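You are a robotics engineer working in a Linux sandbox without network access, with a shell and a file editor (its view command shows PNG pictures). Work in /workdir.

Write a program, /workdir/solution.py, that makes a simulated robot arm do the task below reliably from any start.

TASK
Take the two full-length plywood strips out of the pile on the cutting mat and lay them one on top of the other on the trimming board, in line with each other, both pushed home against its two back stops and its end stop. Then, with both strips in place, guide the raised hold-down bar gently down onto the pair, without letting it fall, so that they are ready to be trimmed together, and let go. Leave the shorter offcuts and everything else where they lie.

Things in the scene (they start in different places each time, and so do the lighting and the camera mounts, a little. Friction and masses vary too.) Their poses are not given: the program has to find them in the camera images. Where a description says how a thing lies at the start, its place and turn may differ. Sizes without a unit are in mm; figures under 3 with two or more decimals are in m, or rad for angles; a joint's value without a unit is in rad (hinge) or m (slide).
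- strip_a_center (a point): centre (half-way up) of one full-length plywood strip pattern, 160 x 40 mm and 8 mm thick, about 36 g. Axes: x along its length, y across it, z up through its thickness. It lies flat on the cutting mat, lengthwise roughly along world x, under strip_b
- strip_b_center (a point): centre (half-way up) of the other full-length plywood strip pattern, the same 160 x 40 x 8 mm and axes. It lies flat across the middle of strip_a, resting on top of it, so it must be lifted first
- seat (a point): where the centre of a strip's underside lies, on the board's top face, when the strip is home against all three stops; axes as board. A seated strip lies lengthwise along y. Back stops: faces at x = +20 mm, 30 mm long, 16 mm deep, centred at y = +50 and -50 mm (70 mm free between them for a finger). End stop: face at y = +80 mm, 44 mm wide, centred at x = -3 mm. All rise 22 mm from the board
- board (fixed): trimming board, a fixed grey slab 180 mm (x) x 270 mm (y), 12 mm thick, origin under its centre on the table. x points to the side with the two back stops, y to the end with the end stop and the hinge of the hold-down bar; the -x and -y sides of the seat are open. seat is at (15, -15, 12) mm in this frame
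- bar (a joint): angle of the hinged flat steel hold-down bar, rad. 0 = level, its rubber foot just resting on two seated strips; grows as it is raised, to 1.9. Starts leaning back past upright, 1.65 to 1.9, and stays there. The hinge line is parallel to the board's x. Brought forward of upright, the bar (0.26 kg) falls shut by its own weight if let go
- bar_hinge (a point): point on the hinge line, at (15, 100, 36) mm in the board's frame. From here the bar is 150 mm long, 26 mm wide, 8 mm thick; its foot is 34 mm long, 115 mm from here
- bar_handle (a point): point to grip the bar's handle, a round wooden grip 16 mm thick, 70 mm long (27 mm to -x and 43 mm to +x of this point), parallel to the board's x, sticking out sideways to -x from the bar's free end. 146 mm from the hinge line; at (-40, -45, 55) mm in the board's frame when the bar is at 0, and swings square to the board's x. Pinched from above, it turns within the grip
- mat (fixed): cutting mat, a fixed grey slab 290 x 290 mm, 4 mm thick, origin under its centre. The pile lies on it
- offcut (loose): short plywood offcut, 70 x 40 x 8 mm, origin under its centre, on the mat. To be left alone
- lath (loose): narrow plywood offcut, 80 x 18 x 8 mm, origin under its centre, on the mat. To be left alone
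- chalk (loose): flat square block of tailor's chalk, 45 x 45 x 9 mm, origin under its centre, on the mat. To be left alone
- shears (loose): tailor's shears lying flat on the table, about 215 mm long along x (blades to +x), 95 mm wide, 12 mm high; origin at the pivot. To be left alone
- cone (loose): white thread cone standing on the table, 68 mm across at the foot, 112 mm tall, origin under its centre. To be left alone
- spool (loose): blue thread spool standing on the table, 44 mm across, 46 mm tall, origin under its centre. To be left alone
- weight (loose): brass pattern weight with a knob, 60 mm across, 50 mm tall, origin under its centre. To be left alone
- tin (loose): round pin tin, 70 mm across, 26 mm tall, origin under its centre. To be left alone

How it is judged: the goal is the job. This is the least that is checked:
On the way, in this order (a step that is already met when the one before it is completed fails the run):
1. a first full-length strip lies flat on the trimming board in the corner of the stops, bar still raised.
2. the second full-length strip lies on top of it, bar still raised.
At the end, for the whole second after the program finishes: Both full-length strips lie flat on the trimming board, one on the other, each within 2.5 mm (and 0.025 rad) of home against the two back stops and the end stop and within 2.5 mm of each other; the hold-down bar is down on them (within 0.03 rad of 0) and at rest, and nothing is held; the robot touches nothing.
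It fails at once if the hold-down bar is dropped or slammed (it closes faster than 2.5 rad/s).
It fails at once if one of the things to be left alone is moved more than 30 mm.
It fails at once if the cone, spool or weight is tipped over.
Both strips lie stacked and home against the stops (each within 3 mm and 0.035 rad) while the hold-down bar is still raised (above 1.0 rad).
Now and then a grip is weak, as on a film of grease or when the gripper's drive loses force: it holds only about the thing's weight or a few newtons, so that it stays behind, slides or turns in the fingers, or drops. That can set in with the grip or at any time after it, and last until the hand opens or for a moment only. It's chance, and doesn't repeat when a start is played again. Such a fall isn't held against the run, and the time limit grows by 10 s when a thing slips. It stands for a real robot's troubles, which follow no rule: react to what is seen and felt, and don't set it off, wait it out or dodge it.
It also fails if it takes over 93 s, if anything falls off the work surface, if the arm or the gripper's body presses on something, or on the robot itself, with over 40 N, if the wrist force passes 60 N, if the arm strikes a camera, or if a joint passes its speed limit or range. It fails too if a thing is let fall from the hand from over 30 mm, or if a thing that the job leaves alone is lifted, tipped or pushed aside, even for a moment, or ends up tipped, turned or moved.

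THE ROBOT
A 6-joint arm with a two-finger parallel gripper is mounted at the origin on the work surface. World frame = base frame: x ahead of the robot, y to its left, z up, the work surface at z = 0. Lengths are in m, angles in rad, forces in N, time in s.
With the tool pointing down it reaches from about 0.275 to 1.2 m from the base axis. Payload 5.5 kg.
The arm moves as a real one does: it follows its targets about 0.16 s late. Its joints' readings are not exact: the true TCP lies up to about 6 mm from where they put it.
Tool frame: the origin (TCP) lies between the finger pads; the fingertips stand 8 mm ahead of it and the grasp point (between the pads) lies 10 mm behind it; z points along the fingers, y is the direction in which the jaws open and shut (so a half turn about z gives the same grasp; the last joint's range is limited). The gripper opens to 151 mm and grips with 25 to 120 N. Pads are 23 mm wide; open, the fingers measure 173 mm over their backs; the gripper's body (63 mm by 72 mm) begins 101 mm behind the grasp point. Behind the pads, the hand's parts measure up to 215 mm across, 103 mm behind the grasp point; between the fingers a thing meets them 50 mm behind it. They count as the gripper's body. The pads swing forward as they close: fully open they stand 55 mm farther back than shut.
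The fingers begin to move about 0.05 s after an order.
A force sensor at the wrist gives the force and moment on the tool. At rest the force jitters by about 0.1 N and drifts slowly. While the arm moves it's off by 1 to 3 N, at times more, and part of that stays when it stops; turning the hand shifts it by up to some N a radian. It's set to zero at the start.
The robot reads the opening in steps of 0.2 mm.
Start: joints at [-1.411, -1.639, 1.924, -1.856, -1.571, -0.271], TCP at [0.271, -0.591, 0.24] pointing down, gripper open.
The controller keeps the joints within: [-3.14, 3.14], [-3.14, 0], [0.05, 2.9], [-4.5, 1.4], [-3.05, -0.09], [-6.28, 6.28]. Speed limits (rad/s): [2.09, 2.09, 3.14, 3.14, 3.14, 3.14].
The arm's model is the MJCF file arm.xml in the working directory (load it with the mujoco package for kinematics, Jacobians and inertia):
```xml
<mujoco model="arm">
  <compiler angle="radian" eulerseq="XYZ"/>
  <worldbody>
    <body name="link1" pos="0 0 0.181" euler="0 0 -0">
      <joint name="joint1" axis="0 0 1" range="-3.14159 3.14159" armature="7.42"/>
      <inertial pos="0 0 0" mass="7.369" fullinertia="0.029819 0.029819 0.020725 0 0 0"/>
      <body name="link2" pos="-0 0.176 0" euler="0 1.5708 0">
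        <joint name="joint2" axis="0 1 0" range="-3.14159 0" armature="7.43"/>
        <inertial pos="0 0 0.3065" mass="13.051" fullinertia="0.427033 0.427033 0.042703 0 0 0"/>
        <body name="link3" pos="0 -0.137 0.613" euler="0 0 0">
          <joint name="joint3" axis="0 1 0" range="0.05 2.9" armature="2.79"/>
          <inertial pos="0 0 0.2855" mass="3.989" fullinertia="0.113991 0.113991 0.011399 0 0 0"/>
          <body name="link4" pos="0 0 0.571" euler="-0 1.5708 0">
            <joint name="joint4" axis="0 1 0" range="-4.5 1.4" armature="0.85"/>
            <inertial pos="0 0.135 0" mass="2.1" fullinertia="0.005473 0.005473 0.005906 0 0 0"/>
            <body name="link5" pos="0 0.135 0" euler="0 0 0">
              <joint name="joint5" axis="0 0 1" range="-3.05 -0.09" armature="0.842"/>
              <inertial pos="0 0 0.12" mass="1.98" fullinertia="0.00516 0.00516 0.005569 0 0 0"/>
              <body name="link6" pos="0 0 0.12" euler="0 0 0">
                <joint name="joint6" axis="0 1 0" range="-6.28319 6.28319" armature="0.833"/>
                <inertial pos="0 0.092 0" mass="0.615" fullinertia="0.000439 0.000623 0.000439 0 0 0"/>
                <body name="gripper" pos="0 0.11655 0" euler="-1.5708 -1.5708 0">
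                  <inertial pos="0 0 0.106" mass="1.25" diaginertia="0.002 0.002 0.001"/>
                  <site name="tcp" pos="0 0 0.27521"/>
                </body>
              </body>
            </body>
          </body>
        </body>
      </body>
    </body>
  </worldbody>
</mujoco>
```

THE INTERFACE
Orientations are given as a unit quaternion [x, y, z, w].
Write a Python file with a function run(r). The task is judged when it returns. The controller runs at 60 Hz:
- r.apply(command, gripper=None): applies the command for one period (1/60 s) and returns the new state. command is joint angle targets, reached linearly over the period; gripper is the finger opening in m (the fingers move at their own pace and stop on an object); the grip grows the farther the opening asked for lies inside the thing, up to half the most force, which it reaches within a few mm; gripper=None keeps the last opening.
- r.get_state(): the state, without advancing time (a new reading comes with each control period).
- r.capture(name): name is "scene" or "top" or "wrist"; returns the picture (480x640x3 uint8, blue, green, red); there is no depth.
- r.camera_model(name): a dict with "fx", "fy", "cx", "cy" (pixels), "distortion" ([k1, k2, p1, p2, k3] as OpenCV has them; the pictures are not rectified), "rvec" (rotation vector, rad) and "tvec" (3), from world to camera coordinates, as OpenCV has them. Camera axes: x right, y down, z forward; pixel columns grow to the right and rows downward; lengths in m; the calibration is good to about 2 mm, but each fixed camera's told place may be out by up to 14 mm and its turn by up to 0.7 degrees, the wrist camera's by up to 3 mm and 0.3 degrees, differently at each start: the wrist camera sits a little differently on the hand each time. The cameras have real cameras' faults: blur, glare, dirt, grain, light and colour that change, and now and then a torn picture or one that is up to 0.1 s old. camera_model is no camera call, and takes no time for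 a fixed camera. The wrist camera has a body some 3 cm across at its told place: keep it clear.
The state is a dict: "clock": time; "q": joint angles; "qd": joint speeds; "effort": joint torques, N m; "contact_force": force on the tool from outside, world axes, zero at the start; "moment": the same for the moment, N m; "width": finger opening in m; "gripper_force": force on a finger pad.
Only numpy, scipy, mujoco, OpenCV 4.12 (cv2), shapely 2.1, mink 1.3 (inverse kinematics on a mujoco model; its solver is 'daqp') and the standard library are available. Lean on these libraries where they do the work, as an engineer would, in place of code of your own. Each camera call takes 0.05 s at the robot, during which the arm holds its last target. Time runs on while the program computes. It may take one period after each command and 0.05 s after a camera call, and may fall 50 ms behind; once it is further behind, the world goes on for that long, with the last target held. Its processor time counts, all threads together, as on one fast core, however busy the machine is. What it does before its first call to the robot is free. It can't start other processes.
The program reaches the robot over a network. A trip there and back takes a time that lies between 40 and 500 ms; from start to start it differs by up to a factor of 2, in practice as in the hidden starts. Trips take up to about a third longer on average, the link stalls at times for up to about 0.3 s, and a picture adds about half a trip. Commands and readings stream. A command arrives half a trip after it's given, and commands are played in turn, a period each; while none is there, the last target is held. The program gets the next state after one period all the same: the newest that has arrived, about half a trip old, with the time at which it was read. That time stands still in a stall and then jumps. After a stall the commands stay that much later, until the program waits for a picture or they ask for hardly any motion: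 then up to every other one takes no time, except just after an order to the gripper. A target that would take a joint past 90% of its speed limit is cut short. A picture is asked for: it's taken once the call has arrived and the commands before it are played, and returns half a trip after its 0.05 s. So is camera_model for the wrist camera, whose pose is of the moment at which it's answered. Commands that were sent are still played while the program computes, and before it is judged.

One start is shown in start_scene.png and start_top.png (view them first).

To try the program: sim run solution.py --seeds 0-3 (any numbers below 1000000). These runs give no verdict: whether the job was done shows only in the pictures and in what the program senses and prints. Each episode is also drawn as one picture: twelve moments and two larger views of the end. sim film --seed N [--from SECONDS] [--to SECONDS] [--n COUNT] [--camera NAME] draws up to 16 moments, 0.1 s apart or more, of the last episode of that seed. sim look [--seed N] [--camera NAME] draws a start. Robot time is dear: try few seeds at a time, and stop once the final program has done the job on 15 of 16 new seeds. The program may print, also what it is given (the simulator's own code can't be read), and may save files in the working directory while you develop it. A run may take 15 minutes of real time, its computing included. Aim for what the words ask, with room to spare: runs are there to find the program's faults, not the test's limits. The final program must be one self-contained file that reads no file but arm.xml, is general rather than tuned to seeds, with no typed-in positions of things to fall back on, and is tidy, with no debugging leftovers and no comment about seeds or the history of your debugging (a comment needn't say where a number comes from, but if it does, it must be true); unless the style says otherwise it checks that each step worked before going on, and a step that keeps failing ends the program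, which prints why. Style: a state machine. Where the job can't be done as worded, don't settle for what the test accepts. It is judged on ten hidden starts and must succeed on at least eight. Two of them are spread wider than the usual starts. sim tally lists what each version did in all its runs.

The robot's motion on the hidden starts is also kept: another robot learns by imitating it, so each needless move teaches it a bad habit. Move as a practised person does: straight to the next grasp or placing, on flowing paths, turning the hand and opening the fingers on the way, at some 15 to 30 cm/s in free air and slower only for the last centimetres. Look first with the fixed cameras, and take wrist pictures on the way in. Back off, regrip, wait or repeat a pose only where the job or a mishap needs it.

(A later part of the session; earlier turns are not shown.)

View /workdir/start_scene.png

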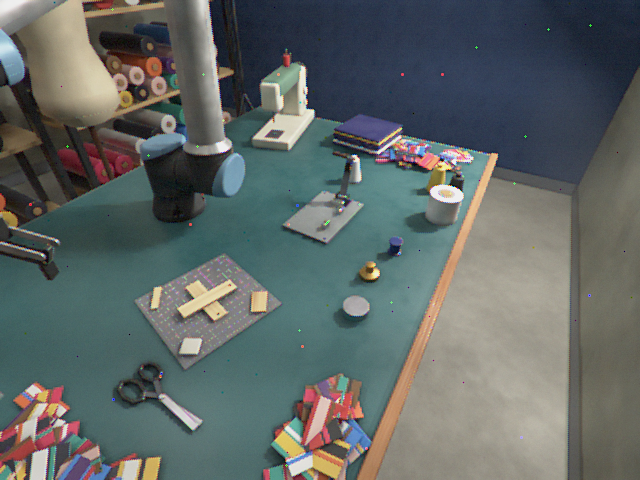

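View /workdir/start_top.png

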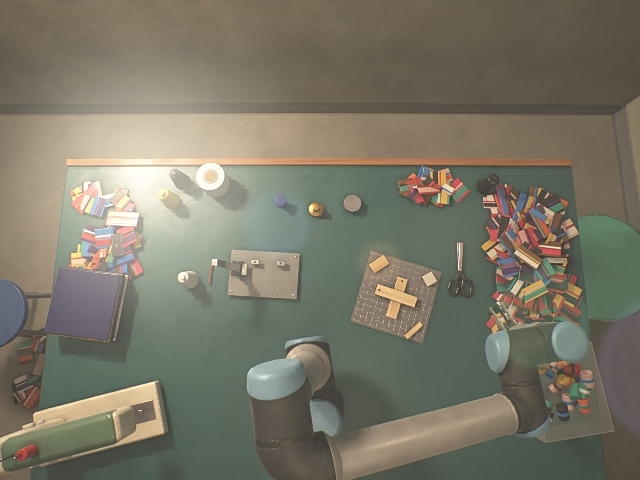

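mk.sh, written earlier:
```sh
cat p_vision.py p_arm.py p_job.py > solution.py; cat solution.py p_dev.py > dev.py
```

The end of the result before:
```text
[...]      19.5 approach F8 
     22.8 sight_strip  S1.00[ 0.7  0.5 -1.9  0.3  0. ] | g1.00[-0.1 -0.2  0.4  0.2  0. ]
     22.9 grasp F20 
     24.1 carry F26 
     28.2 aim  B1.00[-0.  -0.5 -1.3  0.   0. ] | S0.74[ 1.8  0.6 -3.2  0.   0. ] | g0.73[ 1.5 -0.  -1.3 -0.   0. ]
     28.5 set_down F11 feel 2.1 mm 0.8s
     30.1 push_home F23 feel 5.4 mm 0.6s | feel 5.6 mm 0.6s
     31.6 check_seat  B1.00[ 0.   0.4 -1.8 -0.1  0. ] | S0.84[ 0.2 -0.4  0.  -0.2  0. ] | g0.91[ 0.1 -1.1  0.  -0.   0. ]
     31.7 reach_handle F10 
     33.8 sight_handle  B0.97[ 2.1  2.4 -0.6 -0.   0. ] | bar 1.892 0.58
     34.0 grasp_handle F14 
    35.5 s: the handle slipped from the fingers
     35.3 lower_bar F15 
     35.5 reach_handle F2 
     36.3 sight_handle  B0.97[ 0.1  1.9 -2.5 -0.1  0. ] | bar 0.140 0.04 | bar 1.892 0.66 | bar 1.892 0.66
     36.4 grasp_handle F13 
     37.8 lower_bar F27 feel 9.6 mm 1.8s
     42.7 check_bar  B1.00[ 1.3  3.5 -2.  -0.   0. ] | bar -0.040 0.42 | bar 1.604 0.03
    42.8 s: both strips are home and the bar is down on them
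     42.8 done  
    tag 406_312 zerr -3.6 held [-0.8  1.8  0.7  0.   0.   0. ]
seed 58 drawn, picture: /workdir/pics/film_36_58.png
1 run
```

```bash
cd /workdir && ls && wc -l p_*.py && cat mk.sh && cat p_job.py
```

```bash
cd /workdir && cat p_arm.py && cat p_dev.py inj.py tr.py
```

```bash
cd /workdir && cat p_vision.py
```

```text
a.log
arm.xml
b.log
bench.py
body1.py
c.log
coarse.py
d.log
data
dev.py
dev_a.py
dev_b.py
dev_c.py
dev_d.py
head.py
inj.py
looks
mk.sh
p_arm.py
p_dev.py
p_job.py
p_vision.py
pics
pk.py
probe0.py
probe1.py
show.py
solution.py
start_scene.png
start_top.png
t1.py
t2.py
t3.py
t4.py
t5.py
t6.py
tr.py
z.png
z1.png
z2.png
z537.png
z603.png
  249 p_arm.py
   55 p_dev.py
  552 p_job.py
  303 p_vision.py
 1159 total
cat p_vision.py p_arm.py p_job.py > solution.py; cat solution.py p_dev.py > dev.py
mkf(){ (cat dev.py inj.py; echo "FAULTS=[$2]") > dev_$1.py; }

# ----------------------------------------------------------------------------------- the job

class GiveUp(Exception):
    pass


Strip = namedtuple('Strip', 'pose rest')    # pose of the top face; height it rests at, if known


class Job:
    """The state machine. Each state is a method that returns the next state."""

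    TRIES = 4
    FREE_SPEED, LOADED_SPEED, NEAR_SPEED = 0.30, 0.27, 0.15
    STRIP_SQUEEZE = 0.006
    HANDLE_SQUEEZE = 0.0028     # light, as the handle has to turn in the grip
    GRIPPED = 0.036             # opening read with a strip gripped
    TIP_GAP = 0.0012            # gripping fingertips above a strip's underside
    OFF_CENTRE = 0.012          # gripped farther from the centre, a finger would meet a back stop
    SWING = reach(GRIPPED) - reach(OPEN) + TIP_GAP      # rise from touching the floor to gripping

    def __init__(self, robot):
        self.robot = robot
        self.arm = Arm(robot)
        self.failures = Counter()
        self.repeats = 0            # how often the present state has followed itself
        self.board = None
        self.mat = None             # as the fixed camera saw it
        self.pile = None            # where the upper strip lay at the start
        self.loose = []             # strips to be picked, the next one first
        self.seated = 0
        self.z_error = None         # the arm's height reading minus the true height, found by touch
        self.sight_error = 0.0      # height seen by the wrist camera minus the arm's reading
        self.blocked = Polygon()    # places where a finger came down on something
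        self.picked = None          # the strip last gripped, as it lay
        self.grip_offset = 0.0      # how far from its centre it is gripped
        self.held = None            # its pose relative to the hand
        self.gap = None             # how far from the stops it is set down
        self.felt_stops = False
        self.lost_at = None
        self.seat_in_doubt = False
        self.pushed_again = False
        self.bar = None

    def run(self):
        state = self.survey
        try:
            while state is not None:
                following = state()
                self.repeats = self.repeats + 1 if following == state else 0
                state = following
        except GiveUp as reason:
            print(f'Giving up: {reason}.')

    def failed(self, reason, next_state):
        self.failures[reason] += 1
        if self.failures[reason] >= self.TRIES:
            raise GiveUp(f'{reason} ({self.TRIES} times)')
        print(f'{self.arm.state["clock"]:.1f} s: {reason}')
        return next_state

    def look_again(self, state, reason):
        """Repeat a state whose picture was of no use."""
        if self.repeats + 1 >= self.TRIES:
            raise GiveUp(f'{reason} ({self.TRIES} pictures)')
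        return state

    def strip_lost(self):
        self.lost_at = self.arm.load_place
        self.seat_in_doubt = self.seated > 0
        return self.failed('a strip slipped from the fingers', self.search)

    # Places and moves

    @property
    def placing_yaw(self):
        """Hand yaw at the seat, with the wrist camera on the side away from the bar."""
        return self.board[3] - np.pi / 2

    def on_board(self, point):
        return to_world(self.board, point)

    def home(self, level):
        """Top face of a strip that is home; level 1 is the lower one."""
        return make_pose(self.on_board(SEAT + level * THICK * UP), self.placing_yaw)

    def handle_pose(self, angle):
        """Hand pose that has the handle at its grasp point."""
        return make_pose(self.on_board(swung(HANDLE, angle)) - GRASP_POINT * UP, self.board[3])

    def move_board_to(self, seen):
        self.board = np.r_[seen[:2], self.z_error, seen[3:]]

    def plan(self, goal, loaded):
        turn = wrap(goal[3] - self.arm.pose[3])
        if abs(self.arm.target.q[5] - turn) > 5.5:      # the last joint would run out of range
            turn -= np.sign(turn) * 2 * np.pi
        goal = np.r_[goal[:3], self.arm.pose[3] + turn, goal[4:]]
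        overhang = STRIP[0] / 2 + abs(self.grip_offset) if loaded else 0.0
        return route(self.arm.pose, goal, self.board, overhang, margin=0.035 if self.pile is None else 0.028)

    def travel(self, goal, loaded=False):
        """Move to goal through free air. False if the load was lost."""
        path = self.plan(goal, loaded)
        if path is None:
            raise GiveUp('the raised bar is in the way of the hand')
        return self.arm.follow(path, self.LOADED_SPEED if loaded else self.FREE_SPEED, loaded=loaded)

    def descend(self, goal, loaded=False):
        goal = np.r_[goal[:3], self.arm.pose[3] + wrap(goal[3] - self.arm.pose[3]), goal[4:]]
        return self.arm.follow(descent(self.arm.pose, goal), self.NEAR_SPEED, 0.015, loaded)

    def shift(self, offset, speed=NEAR_SPEED):
        self.arm.follow(np.array([self.arm.pose, shifted(self.arm.pose, offset)]), speed)

    def open_from_above(self, hand):
        """Whether the raised bar lets the hand come straight down to a pose."""
        return bar_clearance(np.linspace(hand, shifted(hand, 0.2 * UP), 6), self.board).min() > 0.006

    def free_offset(self, strip):
        """The place along a strip, nearest its centre, where there is room for the fingers."""
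        obstacles = [self.blocked, transform(STOPS, lambda xy: self.on_board(np.c_[xy, 0 * xy[:, 0]])[:, :2])]
        neighbours = [footprint(other, STRIP) for other in self.other_strips(self.loose[1:])]
        neighbours.append(footprint(self.board, BOARD))
        obstacles = union_all(obstacles + [n for n in neighbours if not n.intersects(footprint(strip, STRIP))])
        for offset in sorted(np.arange(-10, 11) * 0.006, key=abs):
            hand = np.r_[to_world(strip, [offset, 0, 0]), strip[3:]]
            if self.open_from_above(hand) and not finger_footprint(hand).intersects(obstacles):
                return offset
        raise GiveUp('there is no room for the fingers beside a strip')

    def expect_pile(self, upper, lower):
        """Queue the crossed strips, each with the heading that spares the hand a long turn."""
        self.loose = [Strip(make_pose([*pose[:2], rest + THICK], yaw + wrap(pose[3] - yaw, np.pi)), rest)
                      for pose, rest, yaw in ((upper, MAT_TOP + THICK, self.placing_yaw),
                                              (lower, MAT_TOP, self.placing_yaw - np.pi / 4))]

    def other_strips(self, loose):
        return [strip.pose for strip in loose] + [self.home(1)] * self.seated

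    # What the wrist camera shows

    def convincing(self, match, score):
        """A poor match may be due to a torn picture; one that stays poor is due to the light."""
        return match.score > score - 0.08 * self.repeats

    def see_board(self, view, ranges=(8, 4, 2.5)):
        guess = shifted(self.board, BOARD_TOP * UP)
        if self.repeats % 2:        # it may be farther off than the fit can reach
            guess = view.search(SLAB, BOARD, guess[:3], (0.035, 0.035), [guess[3]], 0.003)[0].pose
        top = view.fit(SLAB, BOARD, guess, ranges=ranges, hidden=behind_hand)
        board = shifted(top.pose, -BOARD_TOP * UP)
        return board if self.convincing(top, 0.72) and abs(board[2] - self.board[2]) < 0.015 else None

    def see_strip(self, view, guess, span, score=0.62):
        yaws = guess[3] + np.radians(np.arange(-6, 7, 3))
        rough = view.search(WOOD, STRIP, guess[:3], (span, span), yaws, 0.002)[0].pose
        match = view.fit_strip(rough, ranges=(4, 2.5))
        return match.pose if match.score > score and abs(match.pose[2] - guess[2]) < 0.015 else None

    def see_pile_by_mat(self, view):
        """Where the fixed camera's strips lie, going by the mat's outline in a wrist picture."""
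        rough = view.search(SLAB, MAT, self.mat[:3], (0.04, 0.04), [self.mat[3]], 0.003)[0].pose
        mat = view.fit(SLAB, MAT, rough, ranges=(8, 4, 2.5), hidden=behind_hand)
        if not self.convincing(mat, 0.6) or abs(mat.pose[2] - MAT_TOP) > 0.015:
            return None, None
        return [make_pose(to_world(mat.pose, to_local(self.mat, strip.pose[:3])),
                          strip.pose[3] + mat.pose[3] - self.mat[3]) for strip in self.loose]

    def looks_home(self, view, board, level, benefit_of_doubt):
        """Whether a strip is seen to be home; benefit_of_doubt decides if glare hides it."""
        error = seat_error(view, board, level)
        if error is None:
            return benefit_of_doubt and view.washed_out(self.home(level))
        return np.hypot(*error[:2]) < 0.002 and abs(error[2]) < 0.018

    def lies_low(self, strip, tolerance=0.005):
        """Whether a strip could be lying there: neither sunk in the table nor up in the air."""
        lowest = to_world(strip, corners(STRIP))[:, 2].min() - self.sight_error - THICK - self.z_error
        return -tolerance < lowest < 0.05

    def see_fallen_strip(self, view, guess):
        """As see_strip, for a strip of unknown height that may lie with one end up."""
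        level = view.fit_strip(guess * [1, 1, 1, 1, 0, 0])
        tilted = view.fit_strip(level.pose, (0, 1, 2, 3, 4), (5, 2.5))
        match = tilted if abs(tilted.pose[4]) > 0.06 and tilted.score > level.score + 0.04 else level
        near = np.linalg.norm(match.pose[:3] - guess[:3]) < 0.03
        return match.pose if match.score > 0.6 and near and self.lies_low(match.pose) else None

    def see_strip_at_seat(self, view, guess):
        """As see_strip, for a strip that lies flat in the seat but not home."""
        level = self.seated + 1
        facing_seat = abs(wrap(view.hand[3] - self.placing_yaw)) < 0.25
        board = self.see_board(view) if facing_seat and coincide(guess, self.home(level), along=0.025) else None
        if board is None:
            return None
        off = np.minimum(to_local(self.board, guess[:3]) - SEAT, 0)
        error = seat_error(view, board, level, (off[0], off[1], wrap(guess[3] - self.placing_yaw)))
        if error is None or error[:2].max() > 0.0015:       # it would be lying on a stop
            return None
        return make_pose(to_world(board, SEAT + [*error[:2], level * THICK]), board[3] - np.pi / 2 + error[2])

    def see_stray_strip(self, view, centre, span, step):
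        """The clearest strip in the picture that is not one of the known ones, or None."""
        tried, strays = [], []
        for rough in view.search(WOOD, STRIP, centre, span, np.radians(range(-90, 90, 4)), step, count=2):
            if len(tried) == 6 or any(coincide(rough.pose, pose) for pose in tried):
                continue
            tried.append(rough.pose)
            match = view.fit_strip(rough.pose)
            blue, green, red = np.median(view.face_colours(match.pose), axis=0)
            wooden = (red > 1.04 * blue and red > 0.95 * green) or view.washed_out(match.pose)
            beneath = [pose for pose in self.other_strips(self.loose) if coincide(match.pose, pose, along=0.1)]
            new = all(match.pose[2] - self.sight_error > pose[2] + THICK / 2 for pose in beneath)
            if self.convincing(match, 0.62) and self.lies_low(match.pose, 0.012) and wooden and new:
                strays.append(Match(match.pose, match.score - len(beneath)))
        return max(strays, key=lambda m: m.score).pose if strays else None

    # States: finding things

    def survey(self):
        """Find the board and the pile with a fixed camera."""
        name = 'scene' if self.repeats == 2 else 'top'
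        view = View(self.robot.capture(name), self.robot.camera_model(name))
        ahead, span = np.array([0.55, 0.0, 0.0]), (0.27, 0.5)       # the table in front of the robot
        yaws = np.radians(range(-90, 90, 4))
        board = view.search(SLAB, BOARD, ahead + BOARD_TOP * UP, span, yaws, 0.005)[0]
        mat = view.search(SLAB, MAT, ahead + MAT_TOP * UP, span, yaws[:23], 0.005)[0]
        pile = find_pile(view, mat.pose[:3] + 1.5 * THICK * UP)
        if pile is None or not (self.convincing(board, 0.45) and self.convincing(mat, 0.45)):
            return self.look_again(self.survey, 'the fixed cameras do not show the board and the pile')

        # The end of the board with the hinge is the less plain one.
        top = view.fit(SLAB, BOARD, board.pose, (0, 1, 3), (3, 2)).pose
        ends = [make_pose(top[:3] - BOARD_TOP * UP, top[3] + turn) for turn in (0, np.pi)]
        patch = HINGE + np.stack(np.meshgrid(*[np.linspace(-0.025, 0.025, 12)] * 2, [-0.01]), -1)[:, :, 0]
        self.board = max(ends, key=lambda end: view.sample(view.project(to_world(end, patch)), SLAB).std())

        self.mat = view.fit(SLAB, MAT, mat.pose, (0, 1, 3), (3, 2)).pose
        self.expect_pile(*(view.fit_strip(pose, (0, 1, 3), (1.5,)).pose for pose in pile))
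        return self.approach

    def search(self):
        """Look for a strip that is not where it should be, first close by, then from higher up."""
        self.arm.release()
        between = (self.pile[:3] + self.on_board(SEAT)) / 2
        lookouts = [(self.lost_at, 0.10, (0.07, 0.07), self.arm.pose[3]),
                    (self.lost_at, 0.24, (0.15, 0.15), self.arm.pose[3]),
                    (between, 0.36, (0.22, 0.42), self.board[3])]
        low = self.lost_at[2] < 0.10 and self.open_from_above(make_pose(self.lost_at, self.arm.pose[3]))
        for centre, height, span, yaw in lookouts[0 if low else 1:]:
            back = 0.0 if height < 0.2 else 0.06        # keeps the fingers out of the view
            self.travel(make_pose([centre[0] - back * np.cos(yaw), centre[1] - back * np.sin(yaw), height], yaw))
            self.arm.settle(0.003)
            step = 0.002 + height / 150
            pose = self.see_stray_strip(self.arm.look(), np.r_[centre[:2], 2 * THICK], span, step)
            if pose is None:
                continue
            halfway = yaw + wrap(self.placing_yaw - yaw) / 2
            pose[3] = halfway + wrap(pose[3] - halfway, np.pi)
            stayed = coincide(pose, self.picked.pose) and abs(pose[2] - self.picked.pose[2]) < THICK / 2
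            self.loose.insert(0, Strip(pose, self.picked.rest if stayed else None))
            return self.grasp if stayed and height < 0.2 and self.picked.rest is not None else self.approach
        return self.failed('a strip cannot be found', self.search)

    # States: picking a strip

    def approach(self):
        """Come in above the next strip."""
        self.arm.opening = OPEN
        strip = self.loose[0].pose
        offset = 0.0 if self.pile is None else self.free_offset(strip)
        self.travel(make_pose(to_world(strip, [offset, 0, 0]) + 0.075 * UP, strip[3]))
        return self.sight_pile if self.pile is None else self.sight_strip

    def sight_pile(self):
        """Measure both strips, which also shows how far out the fixed camera was."""
        view = self.arm.look()
        guesses = [strip.pose for strip in self.loose]
        upper, lower = self.see_strip(view, guesses[0], 0.04), None
        if upper is None and (self.repeats or view.washed_out(guesses[0])):
            upper, lower = self.see_pile_by_mat(view)
        if upper is None:
            return self.look_again(self.sight_pile, 'the wrist camera does not show the pile')
        error = (upper - guesses[0])[:3]
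        self.board = shifted(self.board, error * [1, 1, 0])
        if lower is None:
            lower = self.see_strip(view, shifted(guesses[1], error), 0.012, score=0.55)
        if lower is None:
            lower = shifted(guesses[1], error)
        if lower[2] > upper[2] + THICK / 2 and not view.washed_out(lower):
            self.expect_pile(lower, upper)
            return self.failed('the other strip lies on top', self.approach)
        self.loose = [Strip(upper, MAT_TOP + THICK), Strip(lower, MAT_TOP)]
        self.pile = upper
        return self.grasp

    def sight_strip(self):
        guess, rest = self.loose[0]
        if rest is None:
            self.arm.settle()       # its height has to come from the picture
        view = self.arm.look()
        pose = self.see_strip_at_seat(view, guess)
        if pose is not None:
            rest = BOARD_TOP + self.seated * THICK
        elif rest is None:
            pose = self.see_fallen_strip(view, guess)
        else:
            pose = self.see_strip(view, guess, 0.015)
            if pose is None and view.washed_out(guess):
                pose = guess        # as measured with the pile
        if pose is not None:
            self.loose[0] = Strip(pose, rest)
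            return self.grasp
        if self.repeats < 2:
            return self.sight_strip
        self.lost_at = self.loose.pop(0).pose[:3]
        return self.failed('a strip is not where it was', self.search)

    def grasp(self):
        """Take the strip across its width, with the fingertips just clear of what it lies on."""
        strip, rest = self.loose[0]
        self.grip_offset = self.free_offset(strip)
        # The hand pose at which the open fingertips are level with the underside, as seen.
        tips_down = np.r_[to_world(strip, [self.grip_offset, 0, reach(OPEN) - THICK]), strip[3:]]
        tips_down[2] -= self.sight_error
        if rest is None:
            in_place = self.feel_beside_fallen(tips_down)
        elif self.z_error is None:
            in_place = self.feel_for_pile(tips_down, rest)
        else:
            tips_down[2] = rest + self.z_error + reach(OPEN)
            in_place = self.descend(shifted(tips_down, self.SWING * UP))
        if not in_place:
            return self.failed('the fingers did not come down beside the strip', self.approach)
        self.arm.settle(0.0025)
        self.picked, self.blocked = self.loose.pop(0), Polygon()
        return self.carry if self.arm.grip(STRIP[1], self.STRIP_SQUEEZE) else self.strip_lost()

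    def feel_for_pile(self, tips_down, rest):
        """Touch the lower strip once: the arm's height reading may be out by most of a strip's thickness."""
        nominal = rest + reach(OPEN)
        start = tips_down.copy()
        start[2] = np.clip(tips_down[2] + 0.004, nominal - 0.002, nominal + 0.008)
        self.descend(start)
        contact = self.arm.press(0.016, 0.0005)
        if contact is None:
            return False
        self.z_error, self.sight_error = contact[2] - nominal, tips_down[2] - contact[2]
        self.move_board_to(self.board)
        self.shift(contact[:3] + self.SWING * UP - self.arm.pose[:3])
        return True

    def feel_beside_fallen(self, tips_down):
        """Feel down past a fallen strip to the floor, but not so far as to grip the other strip too."""
        normal = rotation(tips_down)[:, 2]
        stacked = any(np.linalg.norm((other - tips_down)[:2]) < 0.06 for other in self.other_strips(self.loose[1:]))
        self.descend(shifted(tips_down, 0.011 * normal))
        contact = self.arm.press(0.010 if stacked else 0.015, 0.0005, -normal, firmness=0.8)
        floor = self.arm.position if contact is None else contact[:3]
        if (floor - tips_down[:3]) @ normal > 0.0055:
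            self.blocked = self.blocked.union(finger_footprint(tips_down).buffer(-0.004))
            return False
        self.shift(floor + self.SWING * normal - self.arm.pose[:3])
        return True

    # States: placing a strip

    def carry(self):
        """Bring the strip in above the seat, a little back from the stops."""
        room = footprint(self.home(1), (0.170, 0.085))
        if any(room.intersects(footprint(strip.pose, STRIP)) for strip in self.loose):
            return self.failed('the other strip is in the way at the seat', self.set_aside)
        if abs(self.grip_offset) > self.OFF_CENTRE + 0.001:
            return self.failed('the strip had to be taken far from its centre', self.regrip)
        aside = 0.060 if self.seat_in_doubt else 0.004      # to see past the held strip if need be
        goal = make_pose(self.on_board(SEAT + [-aside, -0.020, 0.075]), self.placing_yaw)
        if self.picked.rest is None and self.plan(goal, loaded=True) is None:
            return self.failed('the bar is between the strip and the seat', self.regrip)
        return self.aim if self.travel(goal, loaded=True) else self.strip_lost()

    def aim(self):
        """Measure the board and the held strip in one picture, so that the camera's errors cancel."""
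        view = self.arm.look()
        if not self.arm.holding():
            return self.strip_lost()
        board = self.see_board(view, (14, 6, 2.5))
        if board is None:
            return self.look_again(self.aim, 'the wrist camera does not show the board')
        self.move_board_to(board)

        nominal = THICK - self.TIP_GAP - reach(self.GRIPPED)
        guess = np.r_[to_world(view.hand, [-self.grip_offset, 0, nominal]), view.hand[3:]]
        held, self.gap = view.fit_strip(guess), 0.0045
        if held.score < 0.62 and view.washed_out(guess):
            held, self.gap = Match(guess, 1.0), 0.007       # trust the grasp, and leave more to touch
        along, across, _ = to_local(view.hand, held.pose[:3])
        height, yaw = (held.pose - guess)[2:4]
        sits_well = (self.convincing(held, 0.55) and abs(along) < self.OFF_CENTRE + 0.005
                     and abs(across) < 0.006 and abs(height) < 0.012)
        seat_ready = not self.seat_in_doubt or self.looks_home(view, board, 1, benefit_of_doubt=True)
        if not (sits_well and seat_ready) and self.repeats < 2:
            return self.aim
        self.seat_in_doubt = False
        if not seat_ready:
            self.seated = 0
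            self.loose.append(Strip(self.home(1), None))
            return self.failed('the first strip has been knocked out of place', self.set_aside)
        if not sits_well:
            return self.failed('the strip sits badly in the fingers', self.regrip)
        sag = max(abs(height) - 0.003, 0.0)         # a strip that has slid or tilted lands early
        self.held = make_pose([along, across, nominal - sag], np.clip(yaw, -0.004, 0.004))
        return self.set_down

    def set_down(self):
        """Lower the strip, a little clear of the stops, until it touches."""
        spot = SEAT + [-self.gap, -self.gap, (self.seated + 1) * THICK + 0.0028]
        hand = make_pose(self.on_board(spot), self.placing_yaw - self.held[3])
        if not self.descend(shifted(hand, -rotation(hand) @ self.held[:3]), loaded=True):
            return self.strip_lost()
        if self.arm.press(0.016, 0.0008) is None and self.arm.holding():
            return self.failed('the strip did not touch down on the seat', self.regrip)
        self.pushed_again = False
        return self.push_home

    def push_home(self):
        """Slide the strip against the back stops, then along them to the end stop, and let go."""
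        contacts = [self.arm.slide(direction, 2 * self.gap + 0.001)
                    for direction in rotation(self.board).T[:2] if self.arm.holding()]
        self.felt_stops = all(contact is not None for contact in contacts)
        if not self.arm.holding():
            return self.strip_lost()
        self.arm.release()
        return self.check_seat

    def check_seat(self):
        """Confirm that the strip just let go lies home."""
        view = self.arm.look()
        board = self.see_board(view)
        if board is not None and self.looks_home(view, board, self.seated + 1, self.felt_stops):
            self.move_board_to(board)
            self.sight_error = board[2] - self.z_error      # better than before, as the arm stood still
            self.seated += 1
            return self.approach if self.seated < 2 else self.reach_handle
        if self.repeats < 2:
            return self.check_seat
        error = None if board is None else seat_error(view, board, self.seated + 1)
        if error is not None and not self.pushed_again:
            # It still lies between the fingers: take hold of it there.
            self.pushed_again = True
            centre = to_local(view.hand, to_world(board, SEAT + [min(error[0], -0.0015), error[1], 0]))
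            self.shift(rotation(self.arm.pose) @ ((centre - self.held[:3]) * [1, 1, 0]))
            if self.arm.grip(STRIP[1], self.STRIP_SQUEEZE):
                return self.failed('the strip stopped short of the stops', self.push_home)
        self.lost_at = self.arm.position
        self.seat_in_doubt = self.seated > 0
        return self.failed('the strip is not home against the stops', self.search)

    def set_aside(self):
        """Put the held strip back on the mat, to be picked after the other one."""
        return self.put_on_mat(len(self.loose))

    def regrip(self):
        """Put the held strip back on the mat and take it again."""
        return self.put_on_mat(0)

    def put_on_mat(self, place_in_queue):
        layers = 1 + sum(footprint(s.pose, STRIP).intersects(footprint(self.pile, STRIP)) for s in self.loose)
        top = np.r_[self.pile[:2], MAT_TOP + self.z_error + layers * THICK, self.pile[3:]]
        hand = make_pose(to_world(top, [self.grip_offset, 0, 0.006]), top[3])
        if not (self.travel(shifted(hand, 0.04 * UP), loaded=True) and self.descend(hand, loaded=True)):
            return self.strip_lost()
        self.arm.press(0.012, 0.0008)
        self.arm.release()
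        self.loose.insert(place_in_queue, Strip(top, MAT_TOP + (layers - 1) * THICK))
        return self.approach

    # States: the hold-down bar

    def reach_handle(self):
        self.travel(shifted(self.handle_pose(np.mean(BAR_RAISED)), 0.065 * UP))
        return self.sight_handle

    def sight_handle(self):
        view = self.arm.look()
        board = self.see_board(view, (10, 5, 2.5))
        if board is not None:
            if self.bar is not None and bar_is_down(view, board):
                return self.done
            handle = view.find_handle(board, RAISED_ANGLES)
            if self.convincing(handle, 0.5):
                self.bar = handle.angle
                # The held strip was centred between the fingers, so it showed the camera's sideways error.
                self.move_board_to(np.r_[to_world(board, [0, -self.held[1], 0]), board[3:]])
                return self.grasp_handle
        return self.look_again(self.sight_handle, 'the wrist camera does not show the handle')

    def grasp_handle(self):
        self.descend(self.handle_pose(self.bar))
        self.arm.settle(0.004)
        if self.arm.grip(2 * HANDLE_RADIUS, self.HANDLE_SQUEEZE):
            return self.lower_bar
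        self.arm.release()
        return self.failed('the fingers missed the handle', self.reach_handle)

    def lower_bar(self):
        """Swing the bar down along its arc, feel its foot land on the strips, and let go."""
        path = np.array([self.handle_pose(angle) for angle in np.linspace(self.bar, 0.09, 60)])
        path[:, 3] = self.arm.pose[3]
        sideways, bias = rotation(self.board)[:, 1], self.arm.free_force
        give, weakened, near_end = 0.0, False, self.handle_pose(0.18)[2]

        def yield_to_hinge(pose):
            """Let the pull along the bar move the arc sideways to where the hinge really is."""
            nonlocal give, weakened
            weakened = weakened or self.arm.state['gripper_force'] < 10
            if weakened and pose[2] < near_end:     # the handle may have slid down the pads: feel from here
                return self.arm.pose.copy()
            radial = (to_local(self.board, pose[:3] + GRASP_POINT * UP) - HINGE) * [0, 1, 1]
            radial = rotation(self.board) @ radial / np.linalg.norm(radial)
            pull = (self.arm.state['contact_force'] - bias) @ radial
            give = np.clip(give + 0.0004 * pull * (radial @ sideways) * DT, -0.005, 0.005)
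            return shifted(pose, give * sideways)

        if self.arm.follow(path, self.NEAR_SPEED, 0.015, loaded=True, adjust=yield_to_hinge):
            down = self.handle_pose(0)[:3] + give * sideways - self.arm.pose[:3]
            distance = np.linalg.norm(down)
            self.arm.press(distance + 0.008, 0.0, down / distance, firmness=1.4)
            self.arm.release()
            following = self.check_bar
        else:
            self.arm.release()
            if self.arm.pose[2] > self.handle_pose(0.9)[2]:     # the bar may still be up
                return self.failed('the handle slipped from the fingers', self.reach_handle)
            following = self.failed('the handle slipped from the fingers', self.check_bar)
        self.shift(0.08 * UP, self.FREE_SPEED)
        return following

    def check_bar(self):
        view = self.arm.look()
        board = self.see_board(view, (10, 5, 2.5))
        if board is not None and bar_is_down(view, board):
            return self.done
        return self.check_bar if self.repeats < 2 else self.failed('the bar is not down', self.reach_handle)

    def done(self):
        print(f'{self.arm.state["clock"]:.1f} s: both strips are home and the bar is down on them')


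def run(r):
    Job(r).run()
```

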